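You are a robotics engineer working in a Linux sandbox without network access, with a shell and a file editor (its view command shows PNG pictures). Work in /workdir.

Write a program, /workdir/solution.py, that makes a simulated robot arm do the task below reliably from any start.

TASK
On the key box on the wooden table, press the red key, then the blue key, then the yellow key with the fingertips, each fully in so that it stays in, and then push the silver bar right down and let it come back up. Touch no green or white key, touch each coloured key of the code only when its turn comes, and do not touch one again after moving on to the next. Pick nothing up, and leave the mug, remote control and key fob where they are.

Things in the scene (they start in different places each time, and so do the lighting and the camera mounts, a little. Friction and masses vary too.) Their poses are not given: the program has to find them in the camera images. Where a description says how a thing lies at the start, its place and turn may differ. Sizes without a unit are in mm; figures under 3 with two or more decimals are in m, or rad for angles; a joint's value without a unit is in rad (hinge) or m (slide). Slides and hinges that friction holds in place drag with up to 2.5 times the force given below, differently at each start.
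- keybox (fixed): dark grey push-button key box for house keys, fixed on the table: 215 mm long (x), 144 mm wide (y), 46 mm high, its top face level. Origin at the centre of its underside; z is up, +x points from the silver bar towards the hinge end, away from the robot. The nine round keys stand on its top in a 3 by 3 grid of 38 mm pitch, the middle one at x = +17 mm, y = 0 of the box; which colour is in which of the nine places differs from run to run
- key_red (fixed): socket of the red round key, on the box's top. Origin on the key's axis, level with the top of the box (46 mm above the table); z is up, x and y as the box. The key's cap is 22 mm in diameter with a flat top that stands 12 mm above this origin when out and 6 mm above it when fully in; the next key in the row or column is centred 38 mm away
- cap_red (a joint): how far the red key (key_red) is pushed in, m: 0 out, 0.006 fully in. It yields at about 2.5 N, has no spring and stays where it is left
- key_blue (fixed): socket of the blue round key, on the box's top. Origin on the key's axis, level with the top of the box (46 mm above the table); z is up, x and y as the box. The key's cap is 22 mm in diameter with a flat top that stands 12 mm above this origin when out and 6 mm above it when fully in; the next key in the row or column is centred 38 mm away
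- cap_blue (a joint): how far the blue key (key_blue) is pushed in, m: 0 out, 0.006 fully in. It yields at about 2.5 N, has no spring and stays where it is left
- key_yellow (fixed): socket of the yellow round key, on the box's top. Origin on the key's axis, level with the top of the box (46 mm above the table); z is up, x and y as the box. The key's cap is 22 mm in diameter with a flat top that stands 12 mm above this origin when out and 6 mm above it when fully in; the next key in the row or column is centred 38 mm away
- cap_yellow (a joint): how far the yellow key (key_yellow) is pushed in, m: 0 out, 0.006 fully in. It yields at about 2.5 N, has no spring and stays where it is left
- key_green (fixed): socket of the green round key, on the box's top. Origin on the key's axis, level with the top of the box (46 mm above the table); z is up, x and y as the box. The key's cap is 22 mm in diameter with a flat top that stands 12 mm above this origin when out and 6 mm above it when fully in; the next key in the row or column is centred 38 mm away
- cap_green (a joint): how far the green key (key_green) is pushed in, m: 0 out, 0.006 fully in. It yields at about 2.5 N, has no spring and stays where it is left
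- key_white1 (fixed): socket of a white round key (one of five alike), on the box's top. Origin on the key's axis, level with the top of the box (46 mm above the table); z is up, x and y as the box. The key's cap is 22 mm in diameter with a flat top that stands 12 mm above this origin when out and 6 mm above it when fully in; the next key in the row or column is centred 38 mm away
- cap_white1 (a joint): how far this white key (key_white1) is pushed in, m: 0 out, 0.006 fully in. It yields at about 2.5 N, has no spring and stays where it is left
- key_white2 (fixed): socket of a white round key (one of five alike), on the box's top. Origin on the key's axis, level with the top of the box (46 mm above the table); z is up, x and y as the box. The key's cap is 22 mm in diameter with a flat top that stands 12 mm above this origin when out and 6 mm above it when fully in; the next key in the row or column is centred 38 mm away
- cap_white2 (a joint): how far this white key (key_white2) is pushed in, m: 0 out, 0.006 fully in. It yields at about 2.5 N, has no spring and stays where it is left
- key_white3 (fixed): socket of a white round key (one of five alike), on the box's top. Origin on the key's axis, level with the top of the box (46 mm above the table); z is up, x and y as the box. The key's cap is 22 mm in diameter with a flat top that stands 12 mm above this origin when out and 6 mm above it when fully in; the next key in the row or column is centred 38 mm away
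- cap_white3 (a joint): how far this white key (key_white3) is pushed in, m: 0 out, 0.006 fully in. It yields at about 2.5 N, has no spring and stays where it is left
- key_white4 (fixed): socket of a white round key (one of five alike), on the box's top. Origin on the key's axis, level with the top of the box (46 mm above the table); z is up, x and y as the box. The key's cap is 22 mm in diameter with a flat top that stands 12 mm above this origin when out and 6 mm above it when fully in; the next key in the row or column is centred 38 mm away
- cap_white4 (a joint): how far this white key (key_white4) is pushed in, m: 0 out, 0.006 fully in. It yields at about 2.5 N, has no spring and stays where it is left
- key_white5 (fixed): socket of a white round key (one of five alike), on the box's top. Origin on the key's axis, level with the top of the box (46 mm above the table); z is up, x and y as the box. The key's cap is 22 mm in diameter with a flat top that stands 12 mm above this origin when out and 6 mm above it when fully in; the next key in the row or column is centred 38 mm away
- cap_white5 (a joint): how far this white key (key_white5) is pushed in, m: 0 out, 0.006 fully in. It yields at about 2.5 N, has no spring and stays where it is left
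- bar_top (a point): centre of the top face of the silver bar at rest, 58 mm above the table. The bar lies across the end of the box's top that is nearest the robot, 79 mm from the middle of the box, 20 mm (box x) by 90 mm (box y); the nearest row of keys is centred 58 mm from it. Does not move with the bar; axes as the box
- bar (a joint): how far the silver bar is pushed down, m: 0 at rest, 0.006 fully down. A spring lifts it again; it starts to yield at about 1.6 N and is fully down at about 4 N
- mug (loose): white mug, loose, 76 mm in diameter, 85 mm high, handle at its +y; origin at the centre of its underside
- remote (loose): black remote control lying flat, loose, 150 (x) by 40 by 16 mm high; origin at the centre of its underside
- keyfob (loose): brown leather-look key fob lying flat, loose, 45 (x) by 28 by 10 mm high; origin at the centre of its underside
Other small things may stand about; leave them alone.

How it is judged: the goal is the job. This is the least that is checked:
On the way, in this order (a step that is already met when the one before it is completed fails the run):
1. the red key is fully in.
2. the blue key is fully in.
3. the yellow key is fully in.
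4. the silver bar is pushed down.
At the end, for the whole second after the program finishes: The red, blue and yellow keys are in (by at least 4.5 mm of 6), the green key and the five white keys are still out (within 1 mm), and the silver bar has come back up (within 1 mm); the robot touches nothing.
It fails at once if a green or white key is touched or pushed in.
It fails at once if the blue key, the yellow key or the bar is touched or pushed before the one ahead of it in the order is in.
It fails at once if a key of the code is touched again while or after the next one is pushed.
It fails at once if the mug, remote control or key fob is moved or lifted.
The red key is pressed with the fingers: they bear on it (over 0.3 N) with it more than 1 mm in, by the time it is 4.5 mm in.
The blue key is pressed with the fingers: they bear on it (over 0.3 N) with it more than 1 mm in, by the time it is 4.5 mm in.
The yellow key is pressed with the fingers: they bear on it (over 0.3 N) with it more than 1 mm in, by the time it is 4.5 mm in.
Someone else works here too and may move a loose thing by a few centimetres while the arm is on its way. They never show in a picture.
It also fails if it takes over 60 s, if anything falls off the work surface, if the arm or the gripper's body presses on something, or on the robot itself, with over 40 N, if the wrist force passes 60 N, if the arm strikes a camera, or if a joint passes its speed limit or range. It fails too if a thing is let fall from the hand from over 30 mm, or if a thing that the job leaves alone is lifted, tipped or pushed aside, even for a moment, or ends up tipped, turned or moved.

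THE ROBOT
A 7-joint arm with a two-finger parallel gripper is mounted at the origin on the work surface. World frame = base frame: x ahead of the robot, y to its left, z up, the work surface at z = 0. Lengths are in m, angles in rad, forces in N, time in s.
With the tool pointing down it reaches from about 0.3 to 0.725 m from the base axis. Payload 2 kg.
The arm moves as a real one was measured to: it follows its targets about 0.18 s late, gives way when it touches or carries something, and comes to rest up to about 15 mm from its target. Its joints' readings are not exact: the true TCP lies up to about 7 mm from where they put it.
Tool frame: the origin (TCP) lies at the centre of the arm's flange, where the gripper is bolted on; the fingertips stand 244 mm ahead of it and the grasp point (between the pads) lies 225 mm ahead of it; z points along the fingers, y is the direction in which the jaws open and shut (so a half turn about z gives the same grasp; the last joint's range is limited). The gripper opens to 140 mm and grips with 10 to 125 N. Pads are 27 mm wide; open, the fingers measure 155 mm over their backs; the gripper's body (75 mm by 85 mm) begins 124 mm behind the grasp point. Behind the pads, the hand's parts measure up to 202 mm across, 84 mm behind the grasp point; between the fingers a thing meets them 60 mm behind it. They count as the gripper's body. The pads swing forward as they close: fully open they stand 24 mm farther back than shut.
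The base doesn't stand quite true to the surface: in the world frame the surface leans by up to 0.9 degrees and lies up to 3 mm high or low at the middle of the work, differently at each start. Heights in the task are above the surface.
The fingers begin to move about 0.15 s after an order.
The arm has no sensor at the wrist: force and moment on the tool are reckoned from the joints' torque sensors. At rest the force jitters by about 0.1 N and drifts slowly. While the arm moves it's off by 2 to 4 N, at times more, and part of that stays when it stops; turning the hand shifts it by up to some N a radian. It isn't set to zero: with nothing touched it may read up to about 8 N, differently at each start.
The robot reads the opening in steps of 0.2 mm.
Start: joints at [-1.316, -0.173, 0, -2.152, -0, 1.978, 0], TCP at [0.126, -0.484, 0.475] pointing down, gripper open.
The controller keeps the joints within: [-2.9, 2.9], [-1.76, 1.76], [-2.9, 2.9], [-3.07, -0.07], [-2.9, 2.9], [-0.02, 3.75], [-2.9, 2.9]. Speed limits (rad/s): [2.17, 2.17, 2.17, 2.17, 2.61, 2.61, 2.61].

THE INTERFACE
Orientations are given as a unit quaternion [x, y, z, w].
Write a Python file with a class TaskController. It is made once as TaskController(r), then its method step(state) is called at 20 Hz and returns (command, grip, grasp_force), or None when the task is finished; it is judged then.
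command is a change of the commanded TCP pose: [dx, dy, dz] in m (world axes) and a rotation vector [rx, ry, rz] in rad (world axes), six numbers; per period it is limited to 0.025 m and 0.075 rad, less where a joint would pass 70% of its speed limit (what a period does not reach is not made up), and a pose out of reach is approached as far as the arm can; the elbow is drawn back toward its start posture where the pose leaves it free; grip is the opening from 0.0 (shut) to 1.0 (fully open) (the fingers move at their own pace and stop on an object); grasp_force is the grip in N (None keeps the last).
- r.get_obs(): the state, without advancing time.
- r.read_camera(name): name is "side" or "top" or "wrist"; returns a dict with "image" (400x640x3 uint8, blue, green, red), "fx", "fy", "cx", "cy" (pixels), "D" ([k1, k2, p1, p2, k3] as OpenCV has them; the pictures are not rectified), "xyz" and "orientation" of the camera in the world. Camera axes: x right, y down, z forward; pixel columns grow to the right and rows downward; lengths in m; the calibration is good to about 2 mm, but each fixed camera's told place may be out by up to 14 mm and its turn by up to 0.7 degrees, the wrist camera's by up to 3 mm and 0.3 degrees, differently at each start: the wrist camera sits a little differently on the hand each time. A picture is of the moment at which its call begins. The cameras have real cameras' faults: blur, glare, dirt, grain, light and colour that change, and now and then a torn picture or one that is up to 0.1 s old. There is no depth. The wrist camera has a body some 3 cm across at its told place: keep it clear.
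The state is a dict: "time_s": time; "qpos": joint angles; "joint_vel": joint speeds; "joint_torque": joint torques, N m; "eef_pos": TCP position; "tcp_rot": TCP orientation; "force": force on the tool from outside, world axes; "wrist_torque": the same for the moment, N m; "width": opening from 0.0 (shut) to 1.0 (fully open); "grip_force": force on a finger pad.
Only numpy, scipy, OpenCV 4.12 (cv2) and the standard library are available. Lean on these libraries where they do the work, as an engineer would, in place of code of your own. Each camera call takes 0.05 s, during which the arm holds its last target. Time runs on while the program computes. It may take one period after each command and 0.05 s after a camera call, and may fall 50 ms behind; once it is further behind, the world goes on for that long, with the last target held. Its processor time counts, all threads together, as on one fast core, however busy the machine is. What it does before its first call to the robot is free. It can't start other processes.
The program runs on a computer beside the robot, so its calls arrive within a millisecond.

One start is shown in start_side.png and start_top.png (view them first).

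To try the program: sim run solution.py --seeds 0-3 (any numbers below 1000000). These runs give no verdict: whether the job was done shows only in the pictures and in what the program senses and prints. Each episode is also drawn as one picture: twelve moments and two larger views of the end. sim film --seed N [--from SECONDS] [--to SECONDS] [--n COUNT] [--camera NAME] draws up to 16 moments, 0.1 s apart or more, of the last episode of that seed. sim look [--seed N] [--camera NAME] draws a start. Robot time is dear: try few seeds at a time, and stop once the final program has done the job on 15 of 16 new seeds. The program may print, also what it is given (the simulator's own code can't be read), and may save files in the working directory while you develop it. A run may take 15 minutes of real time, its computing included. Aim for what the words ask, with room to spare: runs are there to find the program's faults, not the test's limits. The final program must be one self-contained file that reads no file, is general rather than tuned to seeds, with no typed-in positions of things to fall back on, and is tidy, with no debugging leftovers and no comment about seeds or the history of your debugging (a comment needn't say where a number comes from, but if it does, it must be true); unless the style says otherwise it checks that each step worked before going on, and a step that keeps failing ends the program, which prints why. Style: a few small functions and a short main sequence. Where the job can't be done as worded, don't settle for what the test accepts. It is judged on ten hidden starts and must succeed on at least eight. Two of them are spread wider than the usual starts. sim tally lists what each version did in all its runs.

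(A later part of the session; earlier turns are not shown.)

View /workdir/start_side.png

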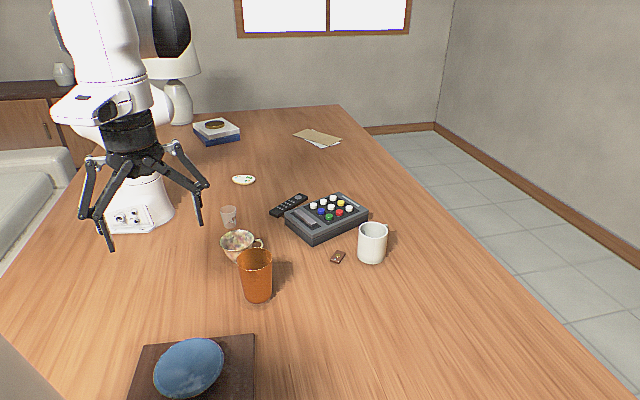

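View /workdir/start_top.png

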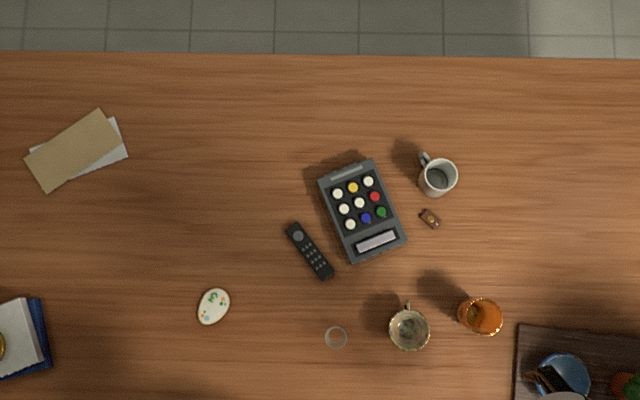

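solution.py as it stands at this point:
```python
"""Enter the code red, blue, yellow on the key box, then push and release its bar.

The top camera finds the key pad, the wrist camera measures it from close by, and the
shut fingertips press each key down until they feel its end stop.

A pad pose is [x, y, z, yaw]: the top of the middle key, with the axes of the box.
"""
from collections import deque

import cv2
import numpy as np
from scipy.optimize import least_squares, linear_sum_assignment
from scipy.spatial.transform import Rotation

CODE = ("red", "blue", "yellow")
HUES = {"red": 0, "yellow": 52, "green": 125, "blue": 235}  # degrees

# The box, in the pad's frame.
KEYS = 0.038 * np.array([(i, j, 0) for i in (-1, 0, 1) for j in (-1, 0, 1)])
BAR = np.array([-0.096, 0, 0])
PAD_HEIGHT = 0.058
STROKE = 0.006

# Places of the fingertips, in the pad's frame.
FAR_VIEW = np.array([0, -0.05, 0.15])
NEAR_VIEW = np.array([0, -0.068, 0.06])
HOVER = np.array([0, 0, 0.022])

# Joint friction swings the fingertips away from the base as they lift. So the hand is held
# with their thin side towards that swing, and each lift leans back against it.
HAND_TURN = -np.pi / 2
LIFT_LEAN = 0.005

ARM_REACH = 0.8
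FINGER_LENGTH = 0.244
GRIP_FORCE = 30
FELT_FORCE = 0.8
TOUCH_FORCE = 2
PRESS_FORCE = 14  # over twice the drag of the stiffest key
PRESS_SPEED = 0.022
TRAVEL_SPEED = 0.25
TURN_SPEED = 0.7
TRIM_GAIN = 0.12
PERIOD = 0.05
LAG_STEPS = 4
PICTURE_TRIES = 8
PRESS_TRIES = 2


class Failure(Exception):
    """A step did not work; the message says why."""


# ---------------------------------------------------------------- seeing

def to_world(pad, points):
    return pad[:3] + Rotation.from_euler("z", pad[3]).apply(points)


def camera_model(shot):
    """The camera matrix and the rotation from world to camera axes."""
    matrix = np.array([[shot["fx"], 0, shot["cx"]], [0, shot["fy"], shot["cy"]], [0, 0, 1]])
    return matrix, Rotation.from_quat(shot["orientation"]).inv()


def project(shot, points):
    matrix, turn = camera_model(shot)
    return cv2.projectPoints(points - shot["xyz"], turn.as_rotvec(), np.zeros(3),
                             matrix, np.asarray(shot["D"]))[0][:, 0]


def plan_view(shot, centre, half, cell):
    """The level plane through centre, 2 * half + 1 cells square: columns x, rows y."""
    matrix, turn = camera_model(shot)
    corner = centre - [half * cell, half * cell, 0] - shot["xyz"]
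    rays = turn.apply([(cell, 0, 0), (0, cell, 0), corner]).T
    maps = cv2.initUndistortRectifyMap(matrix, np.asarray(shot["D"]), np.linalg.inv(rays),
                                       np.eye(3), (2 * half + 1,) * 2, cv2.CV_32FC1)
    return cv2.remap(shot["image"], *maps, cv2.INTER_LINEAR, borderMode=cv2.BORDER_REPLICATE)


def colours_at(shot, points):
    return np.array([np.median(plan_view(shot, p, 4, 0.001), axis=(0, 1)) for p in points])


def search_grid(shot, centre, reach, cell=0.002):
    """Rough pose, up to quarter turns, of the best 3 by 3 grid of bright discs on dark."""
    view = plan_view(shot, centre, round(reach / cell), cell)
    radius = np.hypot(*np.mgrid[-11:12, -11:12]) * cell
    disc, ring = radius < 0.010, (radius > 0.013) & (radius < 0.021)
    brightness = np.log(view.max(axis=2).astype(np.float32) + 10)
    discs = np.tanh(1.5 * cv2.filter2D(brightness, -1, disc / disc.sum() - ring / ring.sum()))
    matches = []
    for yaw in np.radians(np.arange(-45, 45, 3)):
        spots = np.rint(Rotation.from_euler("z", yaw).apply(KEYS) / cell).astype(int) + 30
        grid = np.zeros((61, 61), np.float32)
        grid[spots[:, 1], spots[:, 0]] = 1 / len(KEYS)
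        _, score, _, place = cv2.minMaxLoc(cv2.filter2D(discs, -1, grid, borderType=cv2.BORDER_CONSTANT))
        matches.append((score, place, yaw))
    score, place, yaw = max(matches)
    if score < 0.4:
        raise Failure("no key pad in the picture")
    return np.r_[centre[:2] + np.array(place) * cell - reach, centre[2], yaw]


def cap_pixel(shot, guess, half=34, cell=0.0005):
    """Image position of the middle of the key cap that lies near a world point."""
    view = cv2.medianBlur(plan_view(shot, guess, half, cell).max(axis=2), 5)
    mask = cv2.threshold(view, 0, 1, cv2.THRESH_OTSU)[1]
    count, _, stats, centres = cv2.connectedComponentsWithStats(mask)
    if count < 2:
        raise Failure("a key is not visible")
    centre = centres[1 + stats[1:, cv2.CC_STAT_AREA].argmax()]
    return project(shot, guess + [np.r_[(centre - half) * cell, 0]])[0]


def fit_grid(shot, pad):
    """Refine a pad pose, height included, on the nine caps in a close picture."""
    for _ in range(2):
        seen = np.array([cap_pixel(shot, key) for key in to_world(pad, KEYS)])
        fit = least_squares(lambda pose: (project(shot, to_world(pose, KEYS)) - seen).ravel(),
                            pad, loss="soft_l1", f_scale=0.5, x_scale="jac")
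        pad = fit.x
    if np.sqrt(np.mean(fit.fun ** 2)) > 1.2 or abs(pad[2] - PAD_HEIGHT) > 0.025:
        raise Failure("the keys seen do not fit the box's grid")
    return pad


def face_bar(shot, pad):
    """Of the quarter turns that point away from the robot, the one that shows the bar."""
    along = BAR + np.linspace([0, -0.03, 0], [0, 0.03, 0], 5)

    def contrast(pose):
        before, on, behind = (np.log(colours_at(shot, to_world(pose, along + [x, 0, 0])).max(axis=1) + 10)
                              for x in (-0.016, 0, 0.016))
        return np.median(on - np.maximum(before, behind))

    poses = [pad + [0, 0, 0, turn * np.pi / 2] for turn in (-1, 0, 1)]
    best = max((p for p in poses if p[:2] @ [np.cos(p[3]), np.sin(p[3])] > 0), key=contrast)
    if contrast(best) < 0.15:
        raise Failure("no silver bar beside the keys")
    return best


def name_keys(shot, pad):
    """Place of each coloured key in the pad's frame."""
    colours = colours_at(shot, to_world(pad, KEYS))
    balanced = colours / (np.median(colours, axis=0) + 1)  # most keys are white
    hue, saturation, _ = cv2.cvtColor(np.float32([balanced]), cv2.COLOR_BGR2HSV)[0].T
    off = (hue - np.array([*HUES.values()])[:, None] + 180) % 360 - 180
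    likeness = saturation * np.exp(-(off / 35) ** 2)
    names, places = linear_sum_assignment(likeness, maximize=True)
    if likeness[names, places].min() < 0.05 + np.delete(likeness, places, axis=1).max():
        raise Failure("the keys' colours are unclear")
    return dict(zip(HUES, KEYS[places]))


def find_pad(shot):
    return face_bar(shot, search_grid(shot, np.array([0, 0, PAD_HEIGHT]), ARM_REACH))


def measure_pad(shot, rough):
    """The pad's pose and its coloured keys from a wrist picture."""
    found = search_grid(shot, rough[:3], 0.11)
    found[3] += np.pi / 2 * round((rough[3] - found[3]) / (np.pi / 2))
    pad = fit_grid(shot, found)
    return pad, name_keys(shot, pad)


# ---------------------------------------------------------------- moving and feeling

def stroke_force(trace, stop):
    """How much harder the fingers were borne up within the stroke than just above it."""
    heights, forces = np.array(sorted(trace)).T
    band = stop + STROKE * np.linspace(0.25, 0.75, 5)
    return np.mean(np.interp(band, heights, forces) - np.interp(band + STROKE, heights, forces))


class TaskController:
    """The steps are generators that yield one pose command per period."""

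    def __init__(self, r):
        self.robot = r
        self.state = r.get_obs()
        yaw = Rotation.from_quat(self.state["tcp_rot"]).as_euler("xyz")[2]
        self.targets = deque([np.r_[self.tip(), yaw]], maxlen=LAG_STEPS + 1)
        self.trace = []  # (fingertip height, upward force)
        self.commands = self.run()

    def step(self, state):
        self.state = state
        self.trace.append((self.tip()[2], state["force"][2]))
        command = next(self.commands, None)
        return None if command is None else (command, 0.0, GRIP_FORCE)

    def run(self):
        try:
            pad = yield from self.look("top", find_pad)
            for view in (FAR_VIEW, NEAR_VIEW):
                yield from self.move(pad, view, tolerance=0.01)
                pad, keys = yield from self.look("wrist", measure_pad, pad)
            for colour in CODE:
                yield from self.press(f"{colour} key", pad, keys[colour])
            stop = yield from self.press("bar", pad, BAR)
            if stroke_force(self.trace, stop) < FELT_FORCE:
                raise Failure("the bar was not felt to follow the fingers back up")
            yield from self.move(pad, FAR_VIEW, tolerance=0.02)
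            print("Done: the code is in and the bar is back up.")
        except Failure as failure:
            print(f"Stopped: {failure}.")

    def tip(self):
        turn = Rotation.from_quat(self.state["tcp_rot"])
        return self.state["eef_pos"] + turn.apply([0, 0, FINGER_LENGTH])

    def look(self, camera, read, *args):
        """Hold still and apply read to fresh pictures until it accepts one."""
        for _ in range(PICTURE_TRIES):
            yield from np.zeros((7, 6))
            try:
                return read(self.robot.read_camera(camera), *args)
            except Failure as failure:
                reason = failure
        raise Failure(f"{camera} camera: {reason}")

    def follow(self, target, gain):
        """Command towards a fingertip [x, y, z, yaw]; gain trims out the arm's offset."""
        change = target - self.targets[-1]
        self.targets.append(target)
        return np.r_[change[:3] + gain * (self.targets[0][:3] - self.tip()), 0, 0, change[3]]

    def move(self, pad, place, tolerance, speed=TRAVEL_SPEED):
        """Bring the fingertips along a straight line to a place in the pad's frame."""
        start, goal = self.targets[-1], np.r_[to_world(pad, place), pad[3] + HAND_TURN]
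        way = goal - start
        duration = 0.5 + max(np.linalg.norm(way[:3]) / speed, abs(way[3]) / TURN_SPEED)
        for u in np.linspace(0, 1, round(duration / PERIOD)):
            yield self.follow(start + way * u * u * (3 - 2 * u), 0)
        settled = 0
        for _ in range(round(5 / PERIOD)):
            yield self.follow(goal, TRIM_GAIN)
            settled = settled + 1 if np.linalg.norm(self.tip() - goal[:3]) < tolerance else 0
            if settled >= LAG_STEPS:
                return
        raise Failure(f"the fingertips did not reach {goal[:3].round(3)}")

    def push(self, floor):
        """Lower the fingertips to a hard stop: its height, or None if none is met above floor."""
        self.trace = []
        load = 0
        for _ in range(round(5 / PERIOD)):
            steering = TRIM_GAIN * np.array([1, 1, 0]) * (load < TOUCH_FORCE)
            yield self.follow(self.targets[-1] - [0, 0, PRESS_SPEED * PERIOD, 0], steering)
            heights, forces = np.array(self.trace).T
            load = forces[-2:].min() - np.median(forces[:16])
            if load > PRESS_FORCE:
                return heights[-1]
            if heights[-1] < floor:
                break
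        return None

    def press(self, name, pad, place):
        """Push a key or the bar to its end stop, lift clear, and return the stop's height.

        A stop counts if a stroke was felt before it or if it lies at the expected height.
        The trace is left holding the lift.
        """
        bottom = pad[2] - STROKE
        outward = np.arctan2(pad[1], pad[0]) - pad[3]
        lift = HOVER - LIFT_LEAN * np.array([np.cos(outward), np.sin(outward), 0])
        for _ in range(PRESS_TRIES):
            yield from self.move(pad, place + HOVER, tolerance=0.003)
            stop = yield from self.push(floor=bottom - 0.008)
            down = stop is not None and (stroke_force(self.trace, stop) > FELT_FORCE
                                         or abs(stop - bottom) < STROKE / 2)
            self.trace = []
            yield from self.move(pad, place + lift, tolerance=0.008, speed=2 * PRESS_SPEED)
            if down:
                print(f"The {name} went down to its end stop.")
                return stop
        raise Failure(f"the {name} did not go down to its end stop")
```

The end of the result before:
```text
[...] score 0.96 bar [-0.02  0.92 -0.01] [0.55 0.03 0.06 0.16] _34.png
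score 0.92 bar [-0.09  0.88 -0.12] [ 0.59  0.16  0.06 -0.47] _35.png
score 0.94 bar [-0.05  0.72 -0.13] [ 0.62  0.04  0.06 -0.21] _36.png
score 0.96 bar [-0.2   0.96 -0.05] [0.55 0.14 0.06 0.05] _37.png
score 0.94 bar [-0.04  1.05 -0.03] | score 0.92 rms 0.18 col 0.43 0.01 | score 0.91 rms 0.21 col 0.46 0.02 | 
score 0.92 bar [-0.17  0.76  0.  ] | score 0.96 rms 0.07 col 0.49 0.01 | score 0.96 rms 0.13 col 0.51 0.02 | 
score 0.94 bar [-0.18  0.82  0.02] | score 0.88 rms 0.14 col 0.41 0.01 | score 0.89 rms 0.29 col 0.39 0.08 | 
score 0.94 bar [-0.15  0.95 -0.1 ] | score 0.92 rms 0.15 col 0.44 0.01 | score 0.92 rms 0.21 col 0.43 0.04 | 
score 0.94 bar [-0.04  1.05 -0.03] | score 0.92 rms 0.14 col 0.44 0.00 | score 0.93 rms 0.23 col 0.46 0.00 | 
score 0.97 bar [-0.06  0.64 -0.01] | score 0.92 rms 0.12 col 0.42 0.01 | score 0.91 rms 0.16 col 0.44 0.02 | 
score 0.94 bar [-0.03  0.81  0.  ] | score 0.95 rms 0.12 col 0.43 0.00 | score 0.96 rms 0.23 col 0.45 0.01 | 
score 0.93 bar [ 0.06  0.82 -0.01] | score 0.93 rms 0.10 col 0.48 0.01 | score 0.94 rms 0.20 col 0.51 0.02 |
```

```bash
cd /workdir; python3 - <<'E'
s=open('solution.py').read()
s=s.replace('loss="soft_l1", f_scale=0.5','loss="cauchy"')
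s=s.replace('''    if np.sqrt(np.mean(fit.fun ** 2)) > 1.2 or''','''    misfits = np.sum(np.linalg.norm(fit.fun.reshape(-1, 2), axis=1) > 1.5)  # pixels
    if misfits > 2 or''')
s=s.replace('HOVER = np.array([0, 0, 0.022])','PARK = np.array([-0.10, -0.06, 0.09])\nHOVER = np.array([0, 0, 0.022])  # from a key or the bar').replace('move(pad, FAR_VIEW, tolerance=0.02)','move(pad, PARK, tolerance=0.02)')
s=s.replace('FELT_FORCE = 0.8','FELT_FORCE = 0.8  # least resistance that counts as a felt stroke').replace('TOUCH_FORCE = 2','TOUCH_FORCE = 2  # no sideways steering above this load')
s=s.replace('def find_pad(shot):\n','def find_pad(shot):\n    """The pad\'s rough pose from a picture of the whole table."""\n')
open('solution.py','w').write(s)
E
python3 - <<'E'
from solution import *
import pickle,glob
for f in sorted(glob.glob('*/s_*')):
    L,P,pad,pl=pickle.load(open(f,'rb'));c=P[2][2]
    a=measure_pad(c,pad+[.02,-.02,.008,0])[0]
    u=project(c,to_world(pad,KEYS))[0].astype(int);c['image'][u[1]-25:u[1]+25,u[0]:u[0]+25]//=4
    print(((a-pad)*1e3).round(1),((measure_pad(c,pad)[0]-pad)*1e3).round(1))
E
sim run solution.py --seeds 100-105
```

```text
[-0.  -0.   0.   0.1] [-0.   0.  -0.  -0.2]
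[ 0.  -0.  -0.   0.1] [-0.   0.   0.  -0.3]
[ 0.   0.  -0.1  0.1] [ 0.  -0.  -0.1  0.3]
[ 0.  -0.  -0.1  0.1] [ 0.  -0.  -0.1 -0.1]
[-0.   0.   0.  -0.1] [ 0.  -0.   0.2  0.7]
[-0.   0.  -0.  -0.2] [-0.  -0.   0.1  0.3]
[-0.  -0.   0.1  0. ] [ 0.  -0.   0.2  0.5]
[-0.   0.   0.   0.1] [-0.  -0.   0.1  0.2]
seed 100: ran (34.15 s, 0.6 s of it while the program computed)
  peaks (forces smoothed over 0.04 s; joint_speed as a share of its limit): {'wrist_N': 19.78, 'joint_speed': 0.41}
  printed:
    The red key went down to its end stop.
    The blue key went down to its end stop.
    The yellow key went down to its end stop.
    The bar went down to its end stop.
    Done: the code is in and the bar is back up.
seed 101: ran (36.71 s, 0.61 s of it while the program computed)
  peaks (forces smoothed over 0.04 s; joint_speed as a share of its limit): {'wrist_N': 17.43, 'joint_speed': 0.3}
  printed:
    The red key went down to its end stop.
    The blue key went down to its end stop.
    The yellow key went down to its end stop.
    The bar went down to its end stop.
    Done: the code is in and the bar is back up.
seed 102: ran (32.29 s, 0.59 s of it while the program computed)
  peaks (forces smoothed over 0.04 s; joint_speed as a share of its limit): {'wrist_N': 17.24, 'joint_speed': 0.38}
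  printed:
    The red key went down to its end stop.
    The blue key went down to its end stop.
    The yellow key went down to its end stop.
    The bar went down to its end stop.
    Done: the code is in and the bar is back up.
seed 103: ran (33.34 s, 0.59 s of it while the program computed)
  peaks (forces smoothed over 0.04 s; joint_speed as a share of its limit): {'wrist_N': 17.51, 'joint_speed': 0.25}
  printed:
    The red key went down to its end stop.
    The blue key went down to its end stop.
    The yellow key went down to its end stop.
    The bar went down to its end stop.
    Done: the code is in and the bar is back up.
seed 104: ran (36.23 s, 0.63 s of it while the program computed)
  peaks (forces smoothed over 0.04 s; joint_speed as a share of its limit): {'wrist_N': 17.56, 'joint_speed': 0.28}
  printed:
    The red key went down to its end stop.
    The blue key went down to its end stop.
    The yellow key went down to its end stop.
    The bar went down to its end stop.
    Done: the code is in and the bar is back up.
seed 105: ran (35.79 s, 0.59 s of it while the program computed)
  peaks (forces smoothed over 0.04 s; joint_speed as a share of its limit): {'wrist_N': 17.75, 'joint_speed': 0.4}
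  printed:
    The red key went down to its end stop.
    The blue key went down to its end stop.
    The yellow key went down to its end stop.
    The bar went down to its end stop.
    Done: the code is in and the bar is back up.
seed 100 drawn, picture: /workdir/pics/film_20_100.png
seed 101 drawn, picture: /workdir/pics/film_20_101.png
seed 102 drawn, picture: /workdir/pics/film_20_102.png
seed 103 drawn, picture: /workdir/pics/film_20_103.png
seed 104 drawn, picture: /workdir/pics/film_20_104.png
seed 105 drawn, picture: /workdir/pics/film_20_105.png
6 run
```

View /workdir/pics/film_20_101.png

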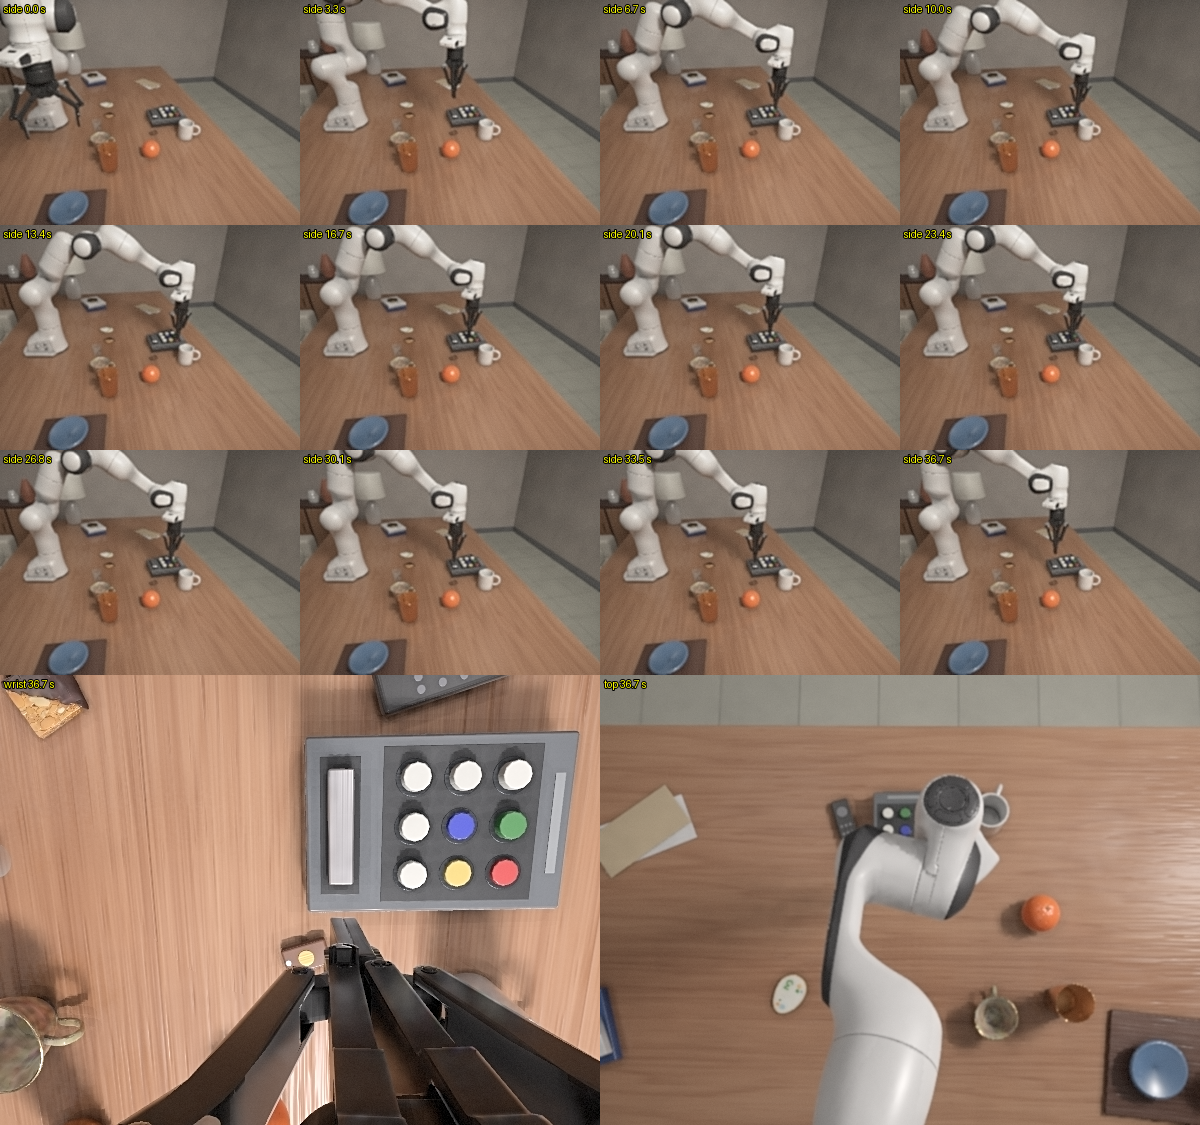

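```bash
cd /workdir; for s in 21 39 42-43 106-111; do sim run solution.py --seeds $s | grep -v 'went down'; done; sim tally
python3 - <<'E'
import cv2,glob,numpy as np
I=[]
for s in [21,39,42,43,*range(100,112)]:
    im=cv2.resize(cv2.imread(glob.glob(f'pics/film_*_{s}.png')[0])[710:940,280:600],None,fx=1.5,fy=1.5,interpolation=cv2.INTER_CUBIC)
    I.append(cv2.putText(im,str(s),(4,20),0,.7,(0,0,255),2))
cv2.imwrite('m.png',np.vstack([np.hstack(I[i:i+4]) for i in range(0,16,4)]))
E
cat solution.py
```

View /workdir/m.png

```text
seed 21: ran (34.89 s, 0.69 s of it while the program computed)
  peaks (forces smoothed over 0.04 s; joint_speed as a share of its limit): {'wrist_N': 16.49, 'joint_speed': 0.44}
  printed:
    Done: the code is in and the bar is back up.
seed 21 drawn, picture: /workdir/pics/film_21_21.png
1 run
seed 39: ran (32.99 s, 0.64 s of it while the program computed)
  peaks (forces smoothed over 0.04 s; joint_speed as a share of its limit): {'wrist_N': 18.03, 'joint_speed': 0.29}
  printed:
    Done: the code is in and the bar is back up.
seed 39 drawn, picture: /workdir/pics/film_22_39.png
1 run
seed 42: ran (35.55 s, 0.65 s of it while the program computed)
  peaks (forces smoothed over 0.04 s; joint_speed as a share of its limit): {'wrist_N': 17.91, 'joint_speed': 0.37}
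  printed:
    Done: the code is in and the bar is back up.
seed 43: ran (35.25 s, 0.65 s of it while the program computed)
  peaks (forces smoothed over 0.04 s; joint_speed as a share of its limit): {'wrist_N': 18.8, 'joint_speed': 0.26}
  printed:
    Done: the code is in and the bar is back up.
seed 42 drawn, picture: /workdir/pics/film_24_42.png
seed 43 drawn, picture: /workdir/pics/film_24_43.png
2 run
seed 106: ran (31.37 s, 0.62 s of it while the program computed)
  peaks (forces smoothed over 0.04 s; joint_speed as a share of its limit): {'wrist_N': 17.84, 'joint_speed': 0.3}
  printed:
    Done: the code is in and the bar is back up.
seed 107: ran (28.96 s, 0.66 s of it while the program computed)
  peaks (forces smoothed over 0.04 s; joint_speed as a share of its limit): {'wrist_N': 18.64, 'joint_speed': 0.22}
  printed:
    Done: the code is in and the bar is back up.
seed 108: ran (33.9 s, 0.6 s of it while the program computed)
  peaks (forces smoothed over 0.04 s; joint_speed as a share of its limit): {'wrist_N': 17.74, 'joint_speed': 0.4}
  printed:
    Done: the code is in and the bar is back up.
seed 109: ran (39.68 s, 0.63 s of it while the program computed)
  peaks (forces smoothed over 0.04 s; joint_speed as a share of its limit): {'wrist_N': 17.17, 'joint_speed': 0.36}
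  printed:
    Done: the code is in and the bar is back up.
seed 110: ran (33.3 s, 0.6 s of it while the program computed)
  peaks (forces smoothed over 0.04 s; joint_speed as a share of its limit): {'wrist_N': 17.68, 'joint_speed': 0.31}
  printed:
    Done: the code is in and the bar is back up.
seed 111: ran (31.29 s, 0.59 s of it while the program computed)
  peaks (forces smoothed over 0.04 s; joint_speed as a share of its limit): {'wrist_N': 17.94, 'joint_speed': 0.24}
  printed:
    Done: the code is in and the bar is back up.
seed 106 drawn, picture: /workdir/pics/film_30_106.png
seed 107 drawn, picture: /workdir/pics/film_30_107.png
seed 108 drawn, picture: /workdir/pics/film_30_108.png
seed 109 drawn, picture: /workdir/pics/film_30_109.png
seed 110 drawn, picture: /workdir/pics/film_30_110.png
seed 111 drawn, picture: /workdir/pics/film_30_111.png
6 run
version 1, e0.py: 1 runs, on seeds 0; peak wrist force 0 N, highest fall 0 mm, largest shift of a thing to be left alone 0 mm
version 2, e1.py: 3 runs, on seeds 0-2; peak wrist force 1 N, highest fall 0 mm, largest shift of a thing to be left alone 0 mm
version 3, dbg.py: 2 runs, on seeds 0-1; peak wrist force 21 N, highest fall 0 mm, largest shift of a thing to be left alone 0 mm
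version 4, dbg.py: 4 runs, on seeds 1-4; peak wrist force 18 N, highest fall 0 mm, largest shift of a thing to be left alone 0 mm
version 5, dbg.py: 4 runs, on seeds 4-7; peak wrist force 19 N, highest fall 0 mm, largest shift of a thing to be left alone 0 mm
version 6, solution.py as it stands: 16 runs, on seeds 21,39,42-43,100-111; peak wrist force 20 N, highest fall 0 mm, largest shift of a thing to be left alone 0 mm
"""Enter the code red, blue, yellow on the key box, then push and release its bar.

The top camera finds the key pad, the wrist camera measures it from close by, and the
shut fingertips press each key down until they feel its end stop.

A pad pose is [x, y, z, yaw]: the top of the middle key, with the axes of the box.
"""
from collections import deque

import cv2
import numpy as np
from scipy.optimize import least_squares, linear_sum_assignment
from scipy.spatial.transform import Rotation

CODE = ("red", "blue", "yellow")
HUES = {"red": 0, "yellow": 52, "green": 125, "blue": 235}  # degrees

# The box, in the pad's frame.
KEYS = 0.038 * np.array([(i, j, 0) for i in (-1, 0, 1) for j in (-1, 0, 1)])
BAR = np.array([-0.096, 0, 0])
PAD_HEIGHT = 0.058
STROKE = 0.006

# Places of the fingertips, in the pad's frame.
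FAR_VIEW = np.array([0, -0.05, 0.15])
NEAR_VIEW = np.array([0, -0.068, 0.06])
PARK = np.array([-0.10, -0.06, 0.09])
HOVER = np.array([0, 0, 0.022])  # from a key or the bar

# Joint friction swings the fingertips away from the base as they lift. So the hand is held
# with their thin side towards that swing, and each lift leans back against it.
HAND_TURN = -np.pi / 2
LIFT_LEAN = 0.005

ARM_REACH = 0.8
FINGER_LENGTH = 0.244
GRIP_FORCE = 30
FELT_FORCE = 0.8  # least resistance that counts as a felt stroke
TOUCH_FORCE = 2  # no sideways steering above this load
PRESS_FORCE = 14  # over twice the drag of the stiffest key
PRESS_SPEED = 0.022
TRAVEL_SPEED = 0.25
TURN_SPEED = 0.7
TRIM_GAIN = 0.12
PERIOD = 0.05
LAG_STEPS = 4
PICTURE_TRIES = 8
PRESS_TRIES = 2


class Failure(Exception):
    """A step did not work; the message says why."""


# ---------------------------------------------------------------- seeing

def to_world(pad, points):
    return pad[:3] + Rotation.from_euler("z", pad[3]).apply(points)


def camera_model(shot):
    """The camera matrix and the rotation from world to camera axes."""
    matrix = np.array([[shot["fx"], 0, shot["cx"]], [0, shot["fy"], shot["cy"]], [0, 0, 1]])
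    return matrix, Rotation.from_quat(shot["orientation"]).inv()


def project(shot, points):
    matrix, turn = camera_model(shot)
    return cv2.projectPoints(points - shot["xyz"], turn.as_rotvec(), np.zeros(3),
                             matrix, np.asarray(shot["D"]))[0][:, 0]


def plan_view(shot, centre, half, cell):
    """The level plane through centre, 2 * half + 1 cells square: columns x, rows y."""
    matrix, turn = camera_model(shot)
    corner = centre - [half * cell, half * cell, 0] - shot["xyz"]
    rays = turn.apply([(cell, 0, 0), (0, cell, 0), corner]).T
    maps = cv2.initUndistortRectifyMap(matrix, np.asarray(shot["D"]), np.linalg.inv(rays),
                                       np.eye(3), (2 * half + 1,) * 2, cv2.CV_32FC1)
    return cv2.remap(shot["image"], *maps, cv2.INTER_LINEAR, borderMode=cv2.BORDER_REPLICATE)


def colours_at(shot, points):
    return np.array([np.median(plan_view(shot, p, 4, 0.001), axis=(0, 1)) for p in points])


def search_grid(shot, centre, reach, cell=0.002):
    """Rough pose, up to quarter turns, of the best 3 by 3 grid of bright discs on dark."""
    view = plan_view(shot, centre, round(reach / cell), cell)
    radius = np.hypot(*np.mgrid[-11:12, -11:12]) * cell
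    disc, ring = radius < 0.010, (radius > 0.013) & (radius < 0.021)
    brightness = np.log(view.max(axis=2).astype(np.float32) + 10)
    discs = np.tanh(1.5 * cv2.filter2D(brightness, -1, disc / disc.sum() - ring / ring.sum()))
    matches = []
    for yaw in np.radians(np.arange(-45, 45, 3)):
        spots = np.rint(Rotation.from_euler("z", yaw).apply(KEYS) / cell).astype(int) + 30
        grid = np.zeros((61, 61), np.float32)
        grid[spots[:, 1], spots[:, 0]] = 1 / len(KEYS)
        _, score, _, place = cv2.minMaxLoc(cv2.filter2D(discs, -1, grid, borderType=cv2.BORDER_CONSTANT))
        matches.append((score, place, yaw))
    score, place, yaw = max(matches)
    if score < 0.4:
        raise Failure("no key pad in the picture")
    return np.r_[centre[:2] + np.array(place) * cell - reach, centre[2], yaw]


def cap_pixel(shot, guess, half=34, cell=0.0005):
    """Image position of the middle of the key cap that lies near a world point."""
    view = cv2.medianBlur(plan_view(shot, guess, half, cell).max(axis=2), 5)
    mask = cv2.threshold(view, 0, 1, cv2.THRESH_OTSU)[1]
    count, _, stats, centres = cv2.connectedComponentsWithStats(mask)
    if count < 2:
        raise Failure("a key is not visible")
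    centre = centres[1 + stats[1:, cv2.CC_STAT_AREA].argmax()]
    return project(shot, guess + [np.r_[(centre - half) * cell, 0]])[0]


def fit_grid(shot, pad):
    """Refine a pad pose, height included, on the nine caps in a close picture."""
    for _ in range(2):
        seen = np.array([cap_pixel(shot, key) for key in to_world(pad, KEYS)])
        fit = least_squares(lambda pose: (project(shot, to_world(pose, KEYS)) - seen).ravel(),
                            pad, loss="cauchy", x_scale="jac")
        pad = fit.x
    misfits = np.sum(np.linalg.norm(fit.fun.reshape(-1, 2), axis=1) > 1.5)  # pixels
    if misfits > 2 or abs(pad[2] - PAD_HEIGHT) > 0.025:
        raise Failure("the keys seen do not fit the box's grid")
    return pad


def face_bar(shot, pad):
    """Of the quarter turns that point away from the robot, the one that shows the bar."""
    along = BAR + np.linspace([0, -0.03, 0], [0, 0.03, 0], 5)

    def contrast(pose):
        before, on, behind = (np.log(colours_at(shot, to_world(pose, along + [x, 0, 0])).max(axis=1) + 10)
                              for x in (-0.016, 0, 0.016))
        return np.median(on - np.maximum(before, behind))

    poses = [pad + [0, 0, 0, turn * np.pi / 2] for turn in (-1, 0, 1)]
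    best = max((p for p in poses if p[:2] @ [np.cos(p[3]), np.sin(p[3])] > 0), key=contrast)
    if contrast(best) < 0.15:
        raise Failure("no silver bar beside the keys")
    return best


def name_keys(shot, pad):
    """Place of each coloured key in the pad's frame."""
    colours = colours_at(shot, to_world(pad, KEYS))
    balanced = colours / (np.median(colours, axis=0) + 1)  # most keys are white
    hue, saturation, _ = cv2.cvtColor(np.float32([balanced]), cv2.COLOR_BGR2HSV)[0].T
    off = (hue - np.array([*HUES.values()])[:, None] + 180) % 360 - 180
    likeness = saturation * np.exp(-(off / 35) ** 2)
    names, places = linear_sum_assignment(likeness, maximize=True)
    if likeness[names, places].min() < 0.05 + np.delete(likeness, places, axis=1).max():
        raise Failure("the keys' colours are unclear")
    return dict(zip(HUES, KEYS[places]))


def find_pad(shot):
    """The pad's rough pose from a picture of the whole table."""
    return face_bar(shot, search_grid(shot, np.array([0, 0, PAD_HEIGHT]), ARM_REACH))


def measure_pad(shot, rough):
    """The pad's pose and its coloured keys from a wrist picture."""
    found = search_grid(shot, rough[:3], 0.11)
    found[3] += np.pi / 2 * round((rough[3] - found[3]) / (np.pi / 2))
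    pad = fit_grid(shot, found)
    return pad, name_keys(shot, pad)


# ---------------------------------------------------------------- moving and feeling

def stroke_force(trace, stop):
    """How much harder the fingers were borne up within the stroke than just above it."""
    heights, forces = np.array(sorted(trace)).T
    band = stop + STROKE * np.linspace(0.25, 0.75, 5)
    return np.mean(np.interp(band, heights, forces) - np.interp(band + STROKE, heights, forces))


class TaskController:
    """The steps are generators that yield one pose command per period."""

    def __init__(self, r):
        self.robot = r
        self.state = r.get_obs()
        yaw = Rotation.from_quat(self.state["tcp_rot"]).as_euler("xyz")[2]
        self.targets = deque([np.r_[self.tip(), yaw]], maxlen=LAG_STEPS + 1)
        self.trace = []  # (fingertip height, upward force)
        self.commands = self.run()

    def step(self, state):
        self.state = state
        self.trace.append((self.tip()[2], state["force"][2]))
        command = next(self.commands, None)
        return None if command is None else (command, 0.0, GRIP_FORCE)

    def run(self):
        try:
            pad = yield from self.look("top", find_pad)
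            for view in (FAR_VIEW, NEAR_VIEW):
                yield from self.move(pad, view, tolerance=0.01)
                pad, keys = yield from self.look("wrist", measure_pad, pad)
            for colour in CODE:
                yield from self.press(f"{colour} key", pad, keys[colour])
            stop = yield from self.press("bar", pad, BAR)
            if stroke_force(self.trace, stop) < FELT_FORCE:
                raise Failure("the bar was not felt to follow the fingers back up")
            yield from self.move(pad, PARK, tolerance=0.02)
            print("Done: the code is in and the bar is back up.")
        except Failure as failure:
            print(f"Stopped: {failure}.")

    def tip(self):
        turn = Rotation.from_quat(self.state["tcp_rot"])
        return self.state["eef_pos"] + turn.apply([0, 0, FINGER_LENGTH])

    def look(self, camera, read, *args):
        """Hold still and apply read to fresh pictures until it accepts one."""
        for _ in range(PICTURE_TRIES):
            yield from np.zeros((7, 6))
            try:
                return read(self.robot.read_camera(camera), *args)
            except Failure as failure:
                reason = failure
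        raise Failure(f"{camera} camera: {reason}")

    def follow(self, target, gain):
        """Command towards a fingertip [x, y, z, yaw]; gain trims out the arm's offset."""
        change = target - self.targets[-1]
        self.targets.append(target)
        return np.r_[change[:3] + gain * (self.targets[0][:3] - self.tip()), 0, 0, change[3]]

    def move(self, pad, place, tolerance, speed=TRAVEL_SPEED):
        """Bring the fingertips along a straight line to a place in the pad's frame."""
        start, goal = self.targets[-1], np.r_[to_world(pad, place), pad[3] + HAND_TURN]
        way = goal - start
        duration = 0.5 + max(np.linalg.norm(way[:3]) / speed, abs(way[3]) / TURN_SPEED)
        for u in np.linspace(0, 1, round(duration / PERIOD)):
            yield self.follow(start + way * u * u * (3 - 2 * u), 0)
        settled = 0
        for _ in range(round(5 / PERIOD)):
            yield self.follow(goal, TRIM_GAIN)
            settled = settled + 1 if np.linalg.norm(self.tip() - goal[:3]) < tolerance else 0
            if settled >= LAG_STEPS:
                return
        raise Failure(f"the fingertips did not reach {goal[:3].round(3)}")

    def push(self, floor):
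        """Lower the fingertips to a hard stop: its height, or None if none is met above floor."""
        self.trace = []
        load = 0
        for _ in range(round(5 / PERIOD)):
            steering = TRIM_GAIN * np.array([1, 1, 0]) * (load < TOUCH_FORCE)
            yield self.follow(self.targets[-1] - [0, 0, PRESS_SPEED * PERIOD, 0], steering)
            heights, forces = np.array(self.trace).T
            load = forces[-2:].min() - np.median(forces[:16])
            if load > PRESS_FORCE:
                return heights[-1]
            if heights[-1] < floor:
                break
        return None

    def press(self, name, pad, place):
        """Push a key or the bar to its end stop, lift clear, and return the stop's height.

        A stop counts if a stroke was felt before it or if it lies at the expected height.
        The trace is left holding the lift.
        """
        bottom = pad[2] - STROKE
        outward = np.arctan2(pad[1], pad[0]) - pad[3]
        lift = HOVER - LIFT_LEAN * np.array([np.cos(outward), np.sin(outward), 0])
        for _ in range(PRESS_TRIES):
            yield from self.move(pad, place + HOVER, tolerance=0.003)
            stop = yield from self.push(floor=bottom - 0.008)
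            down = stop is not None and (stroke_force(self.trace, stop) > FELT_FORCE
                                         or abs(stop - bottom) < STROKE / 2)
            self.trace = []
            yield from self.move(pad, place + lift, tolerance=0.008, speed=2 * PRESS_SPEED)
            if down:
                print(f"The {name} went down to its end stop.")
                return stop
        raise Failure(f"the {name} did not go down to its end stop")
```

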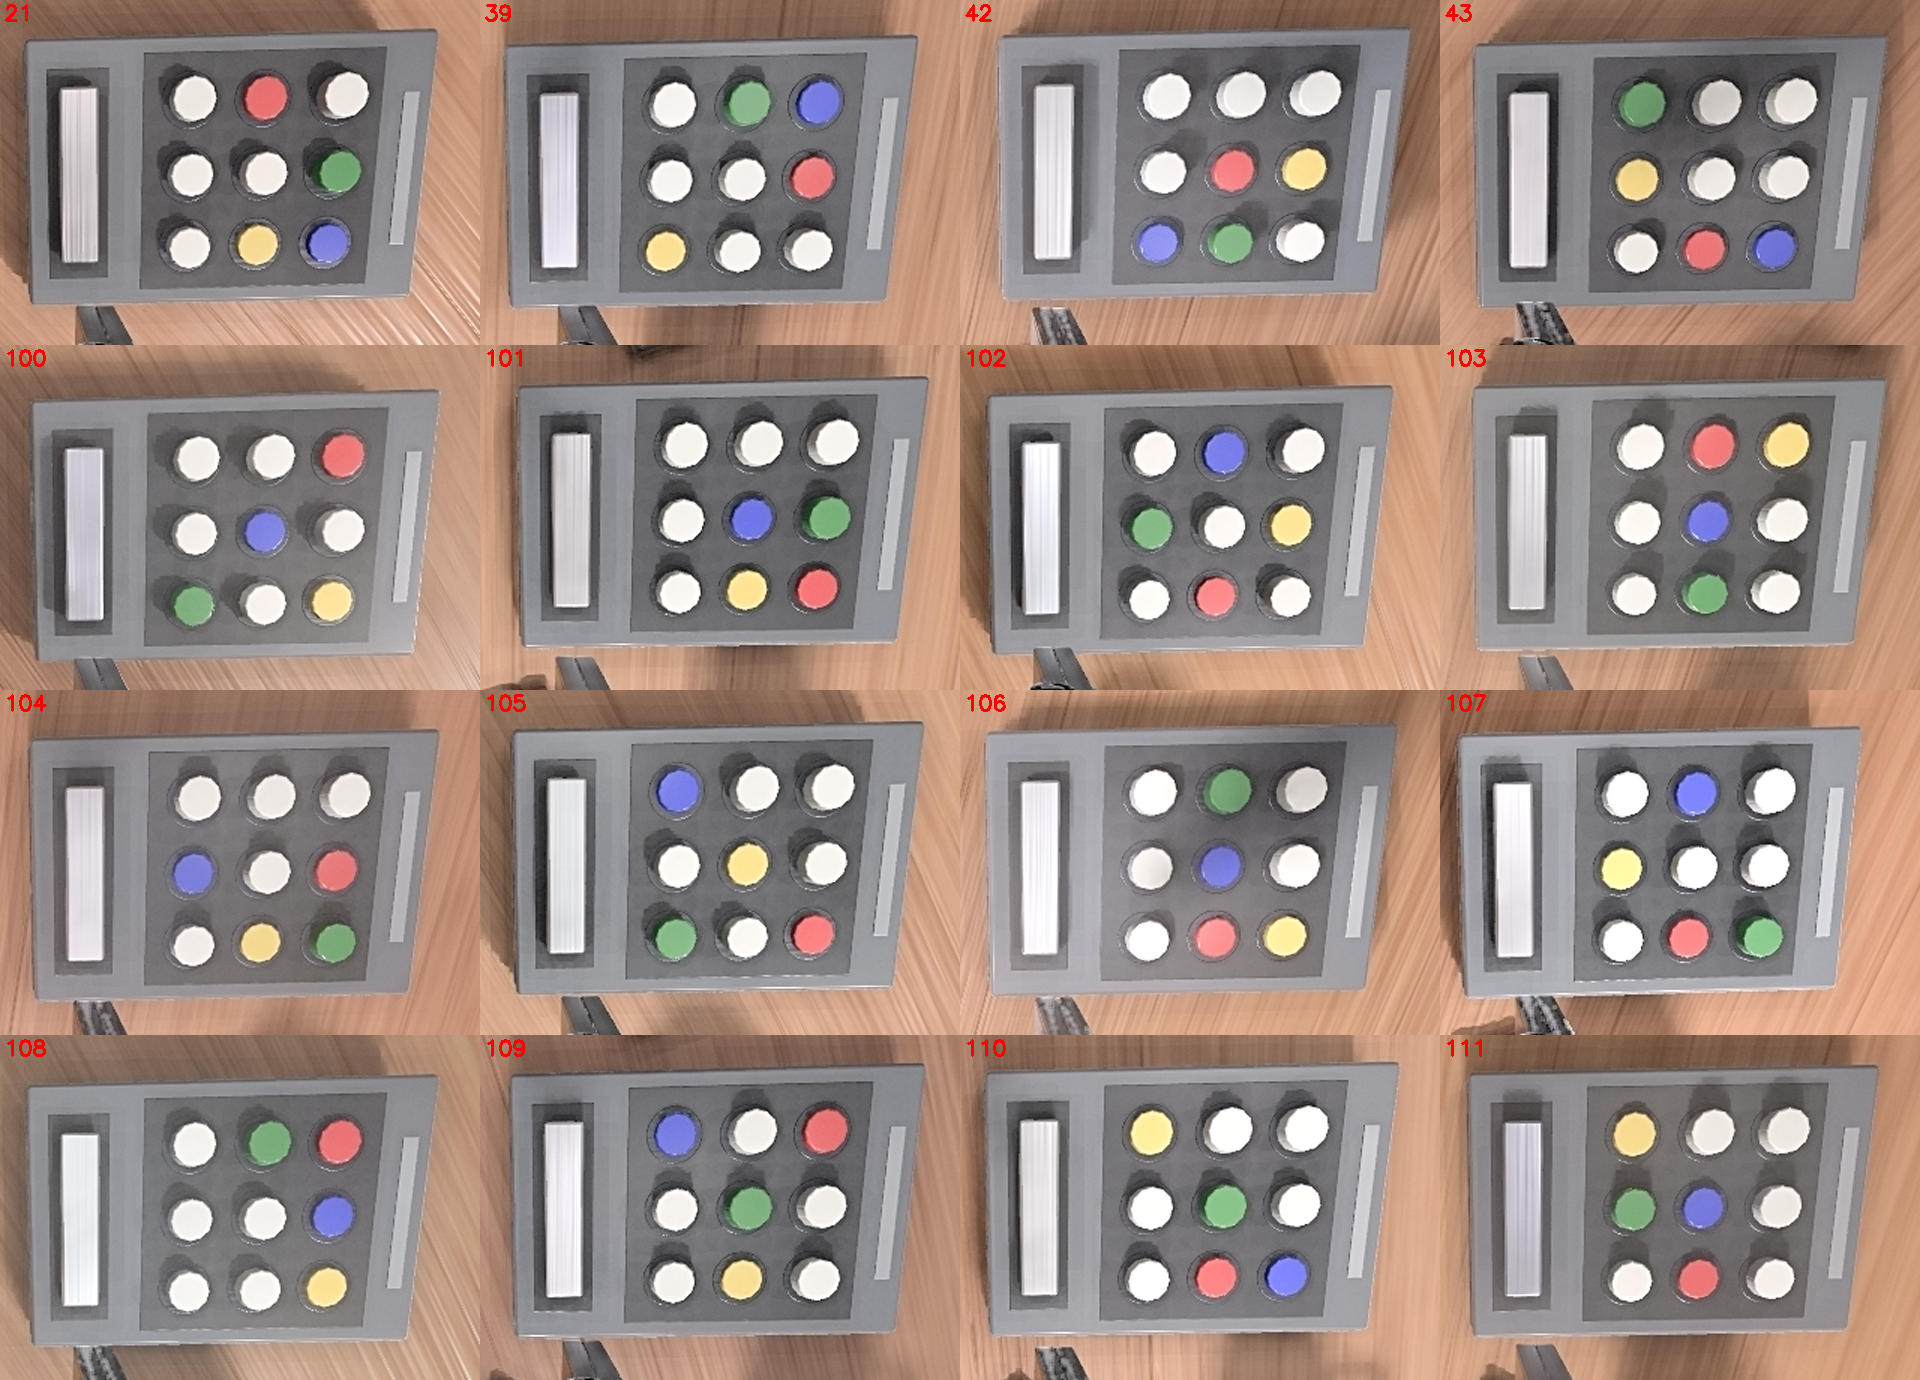

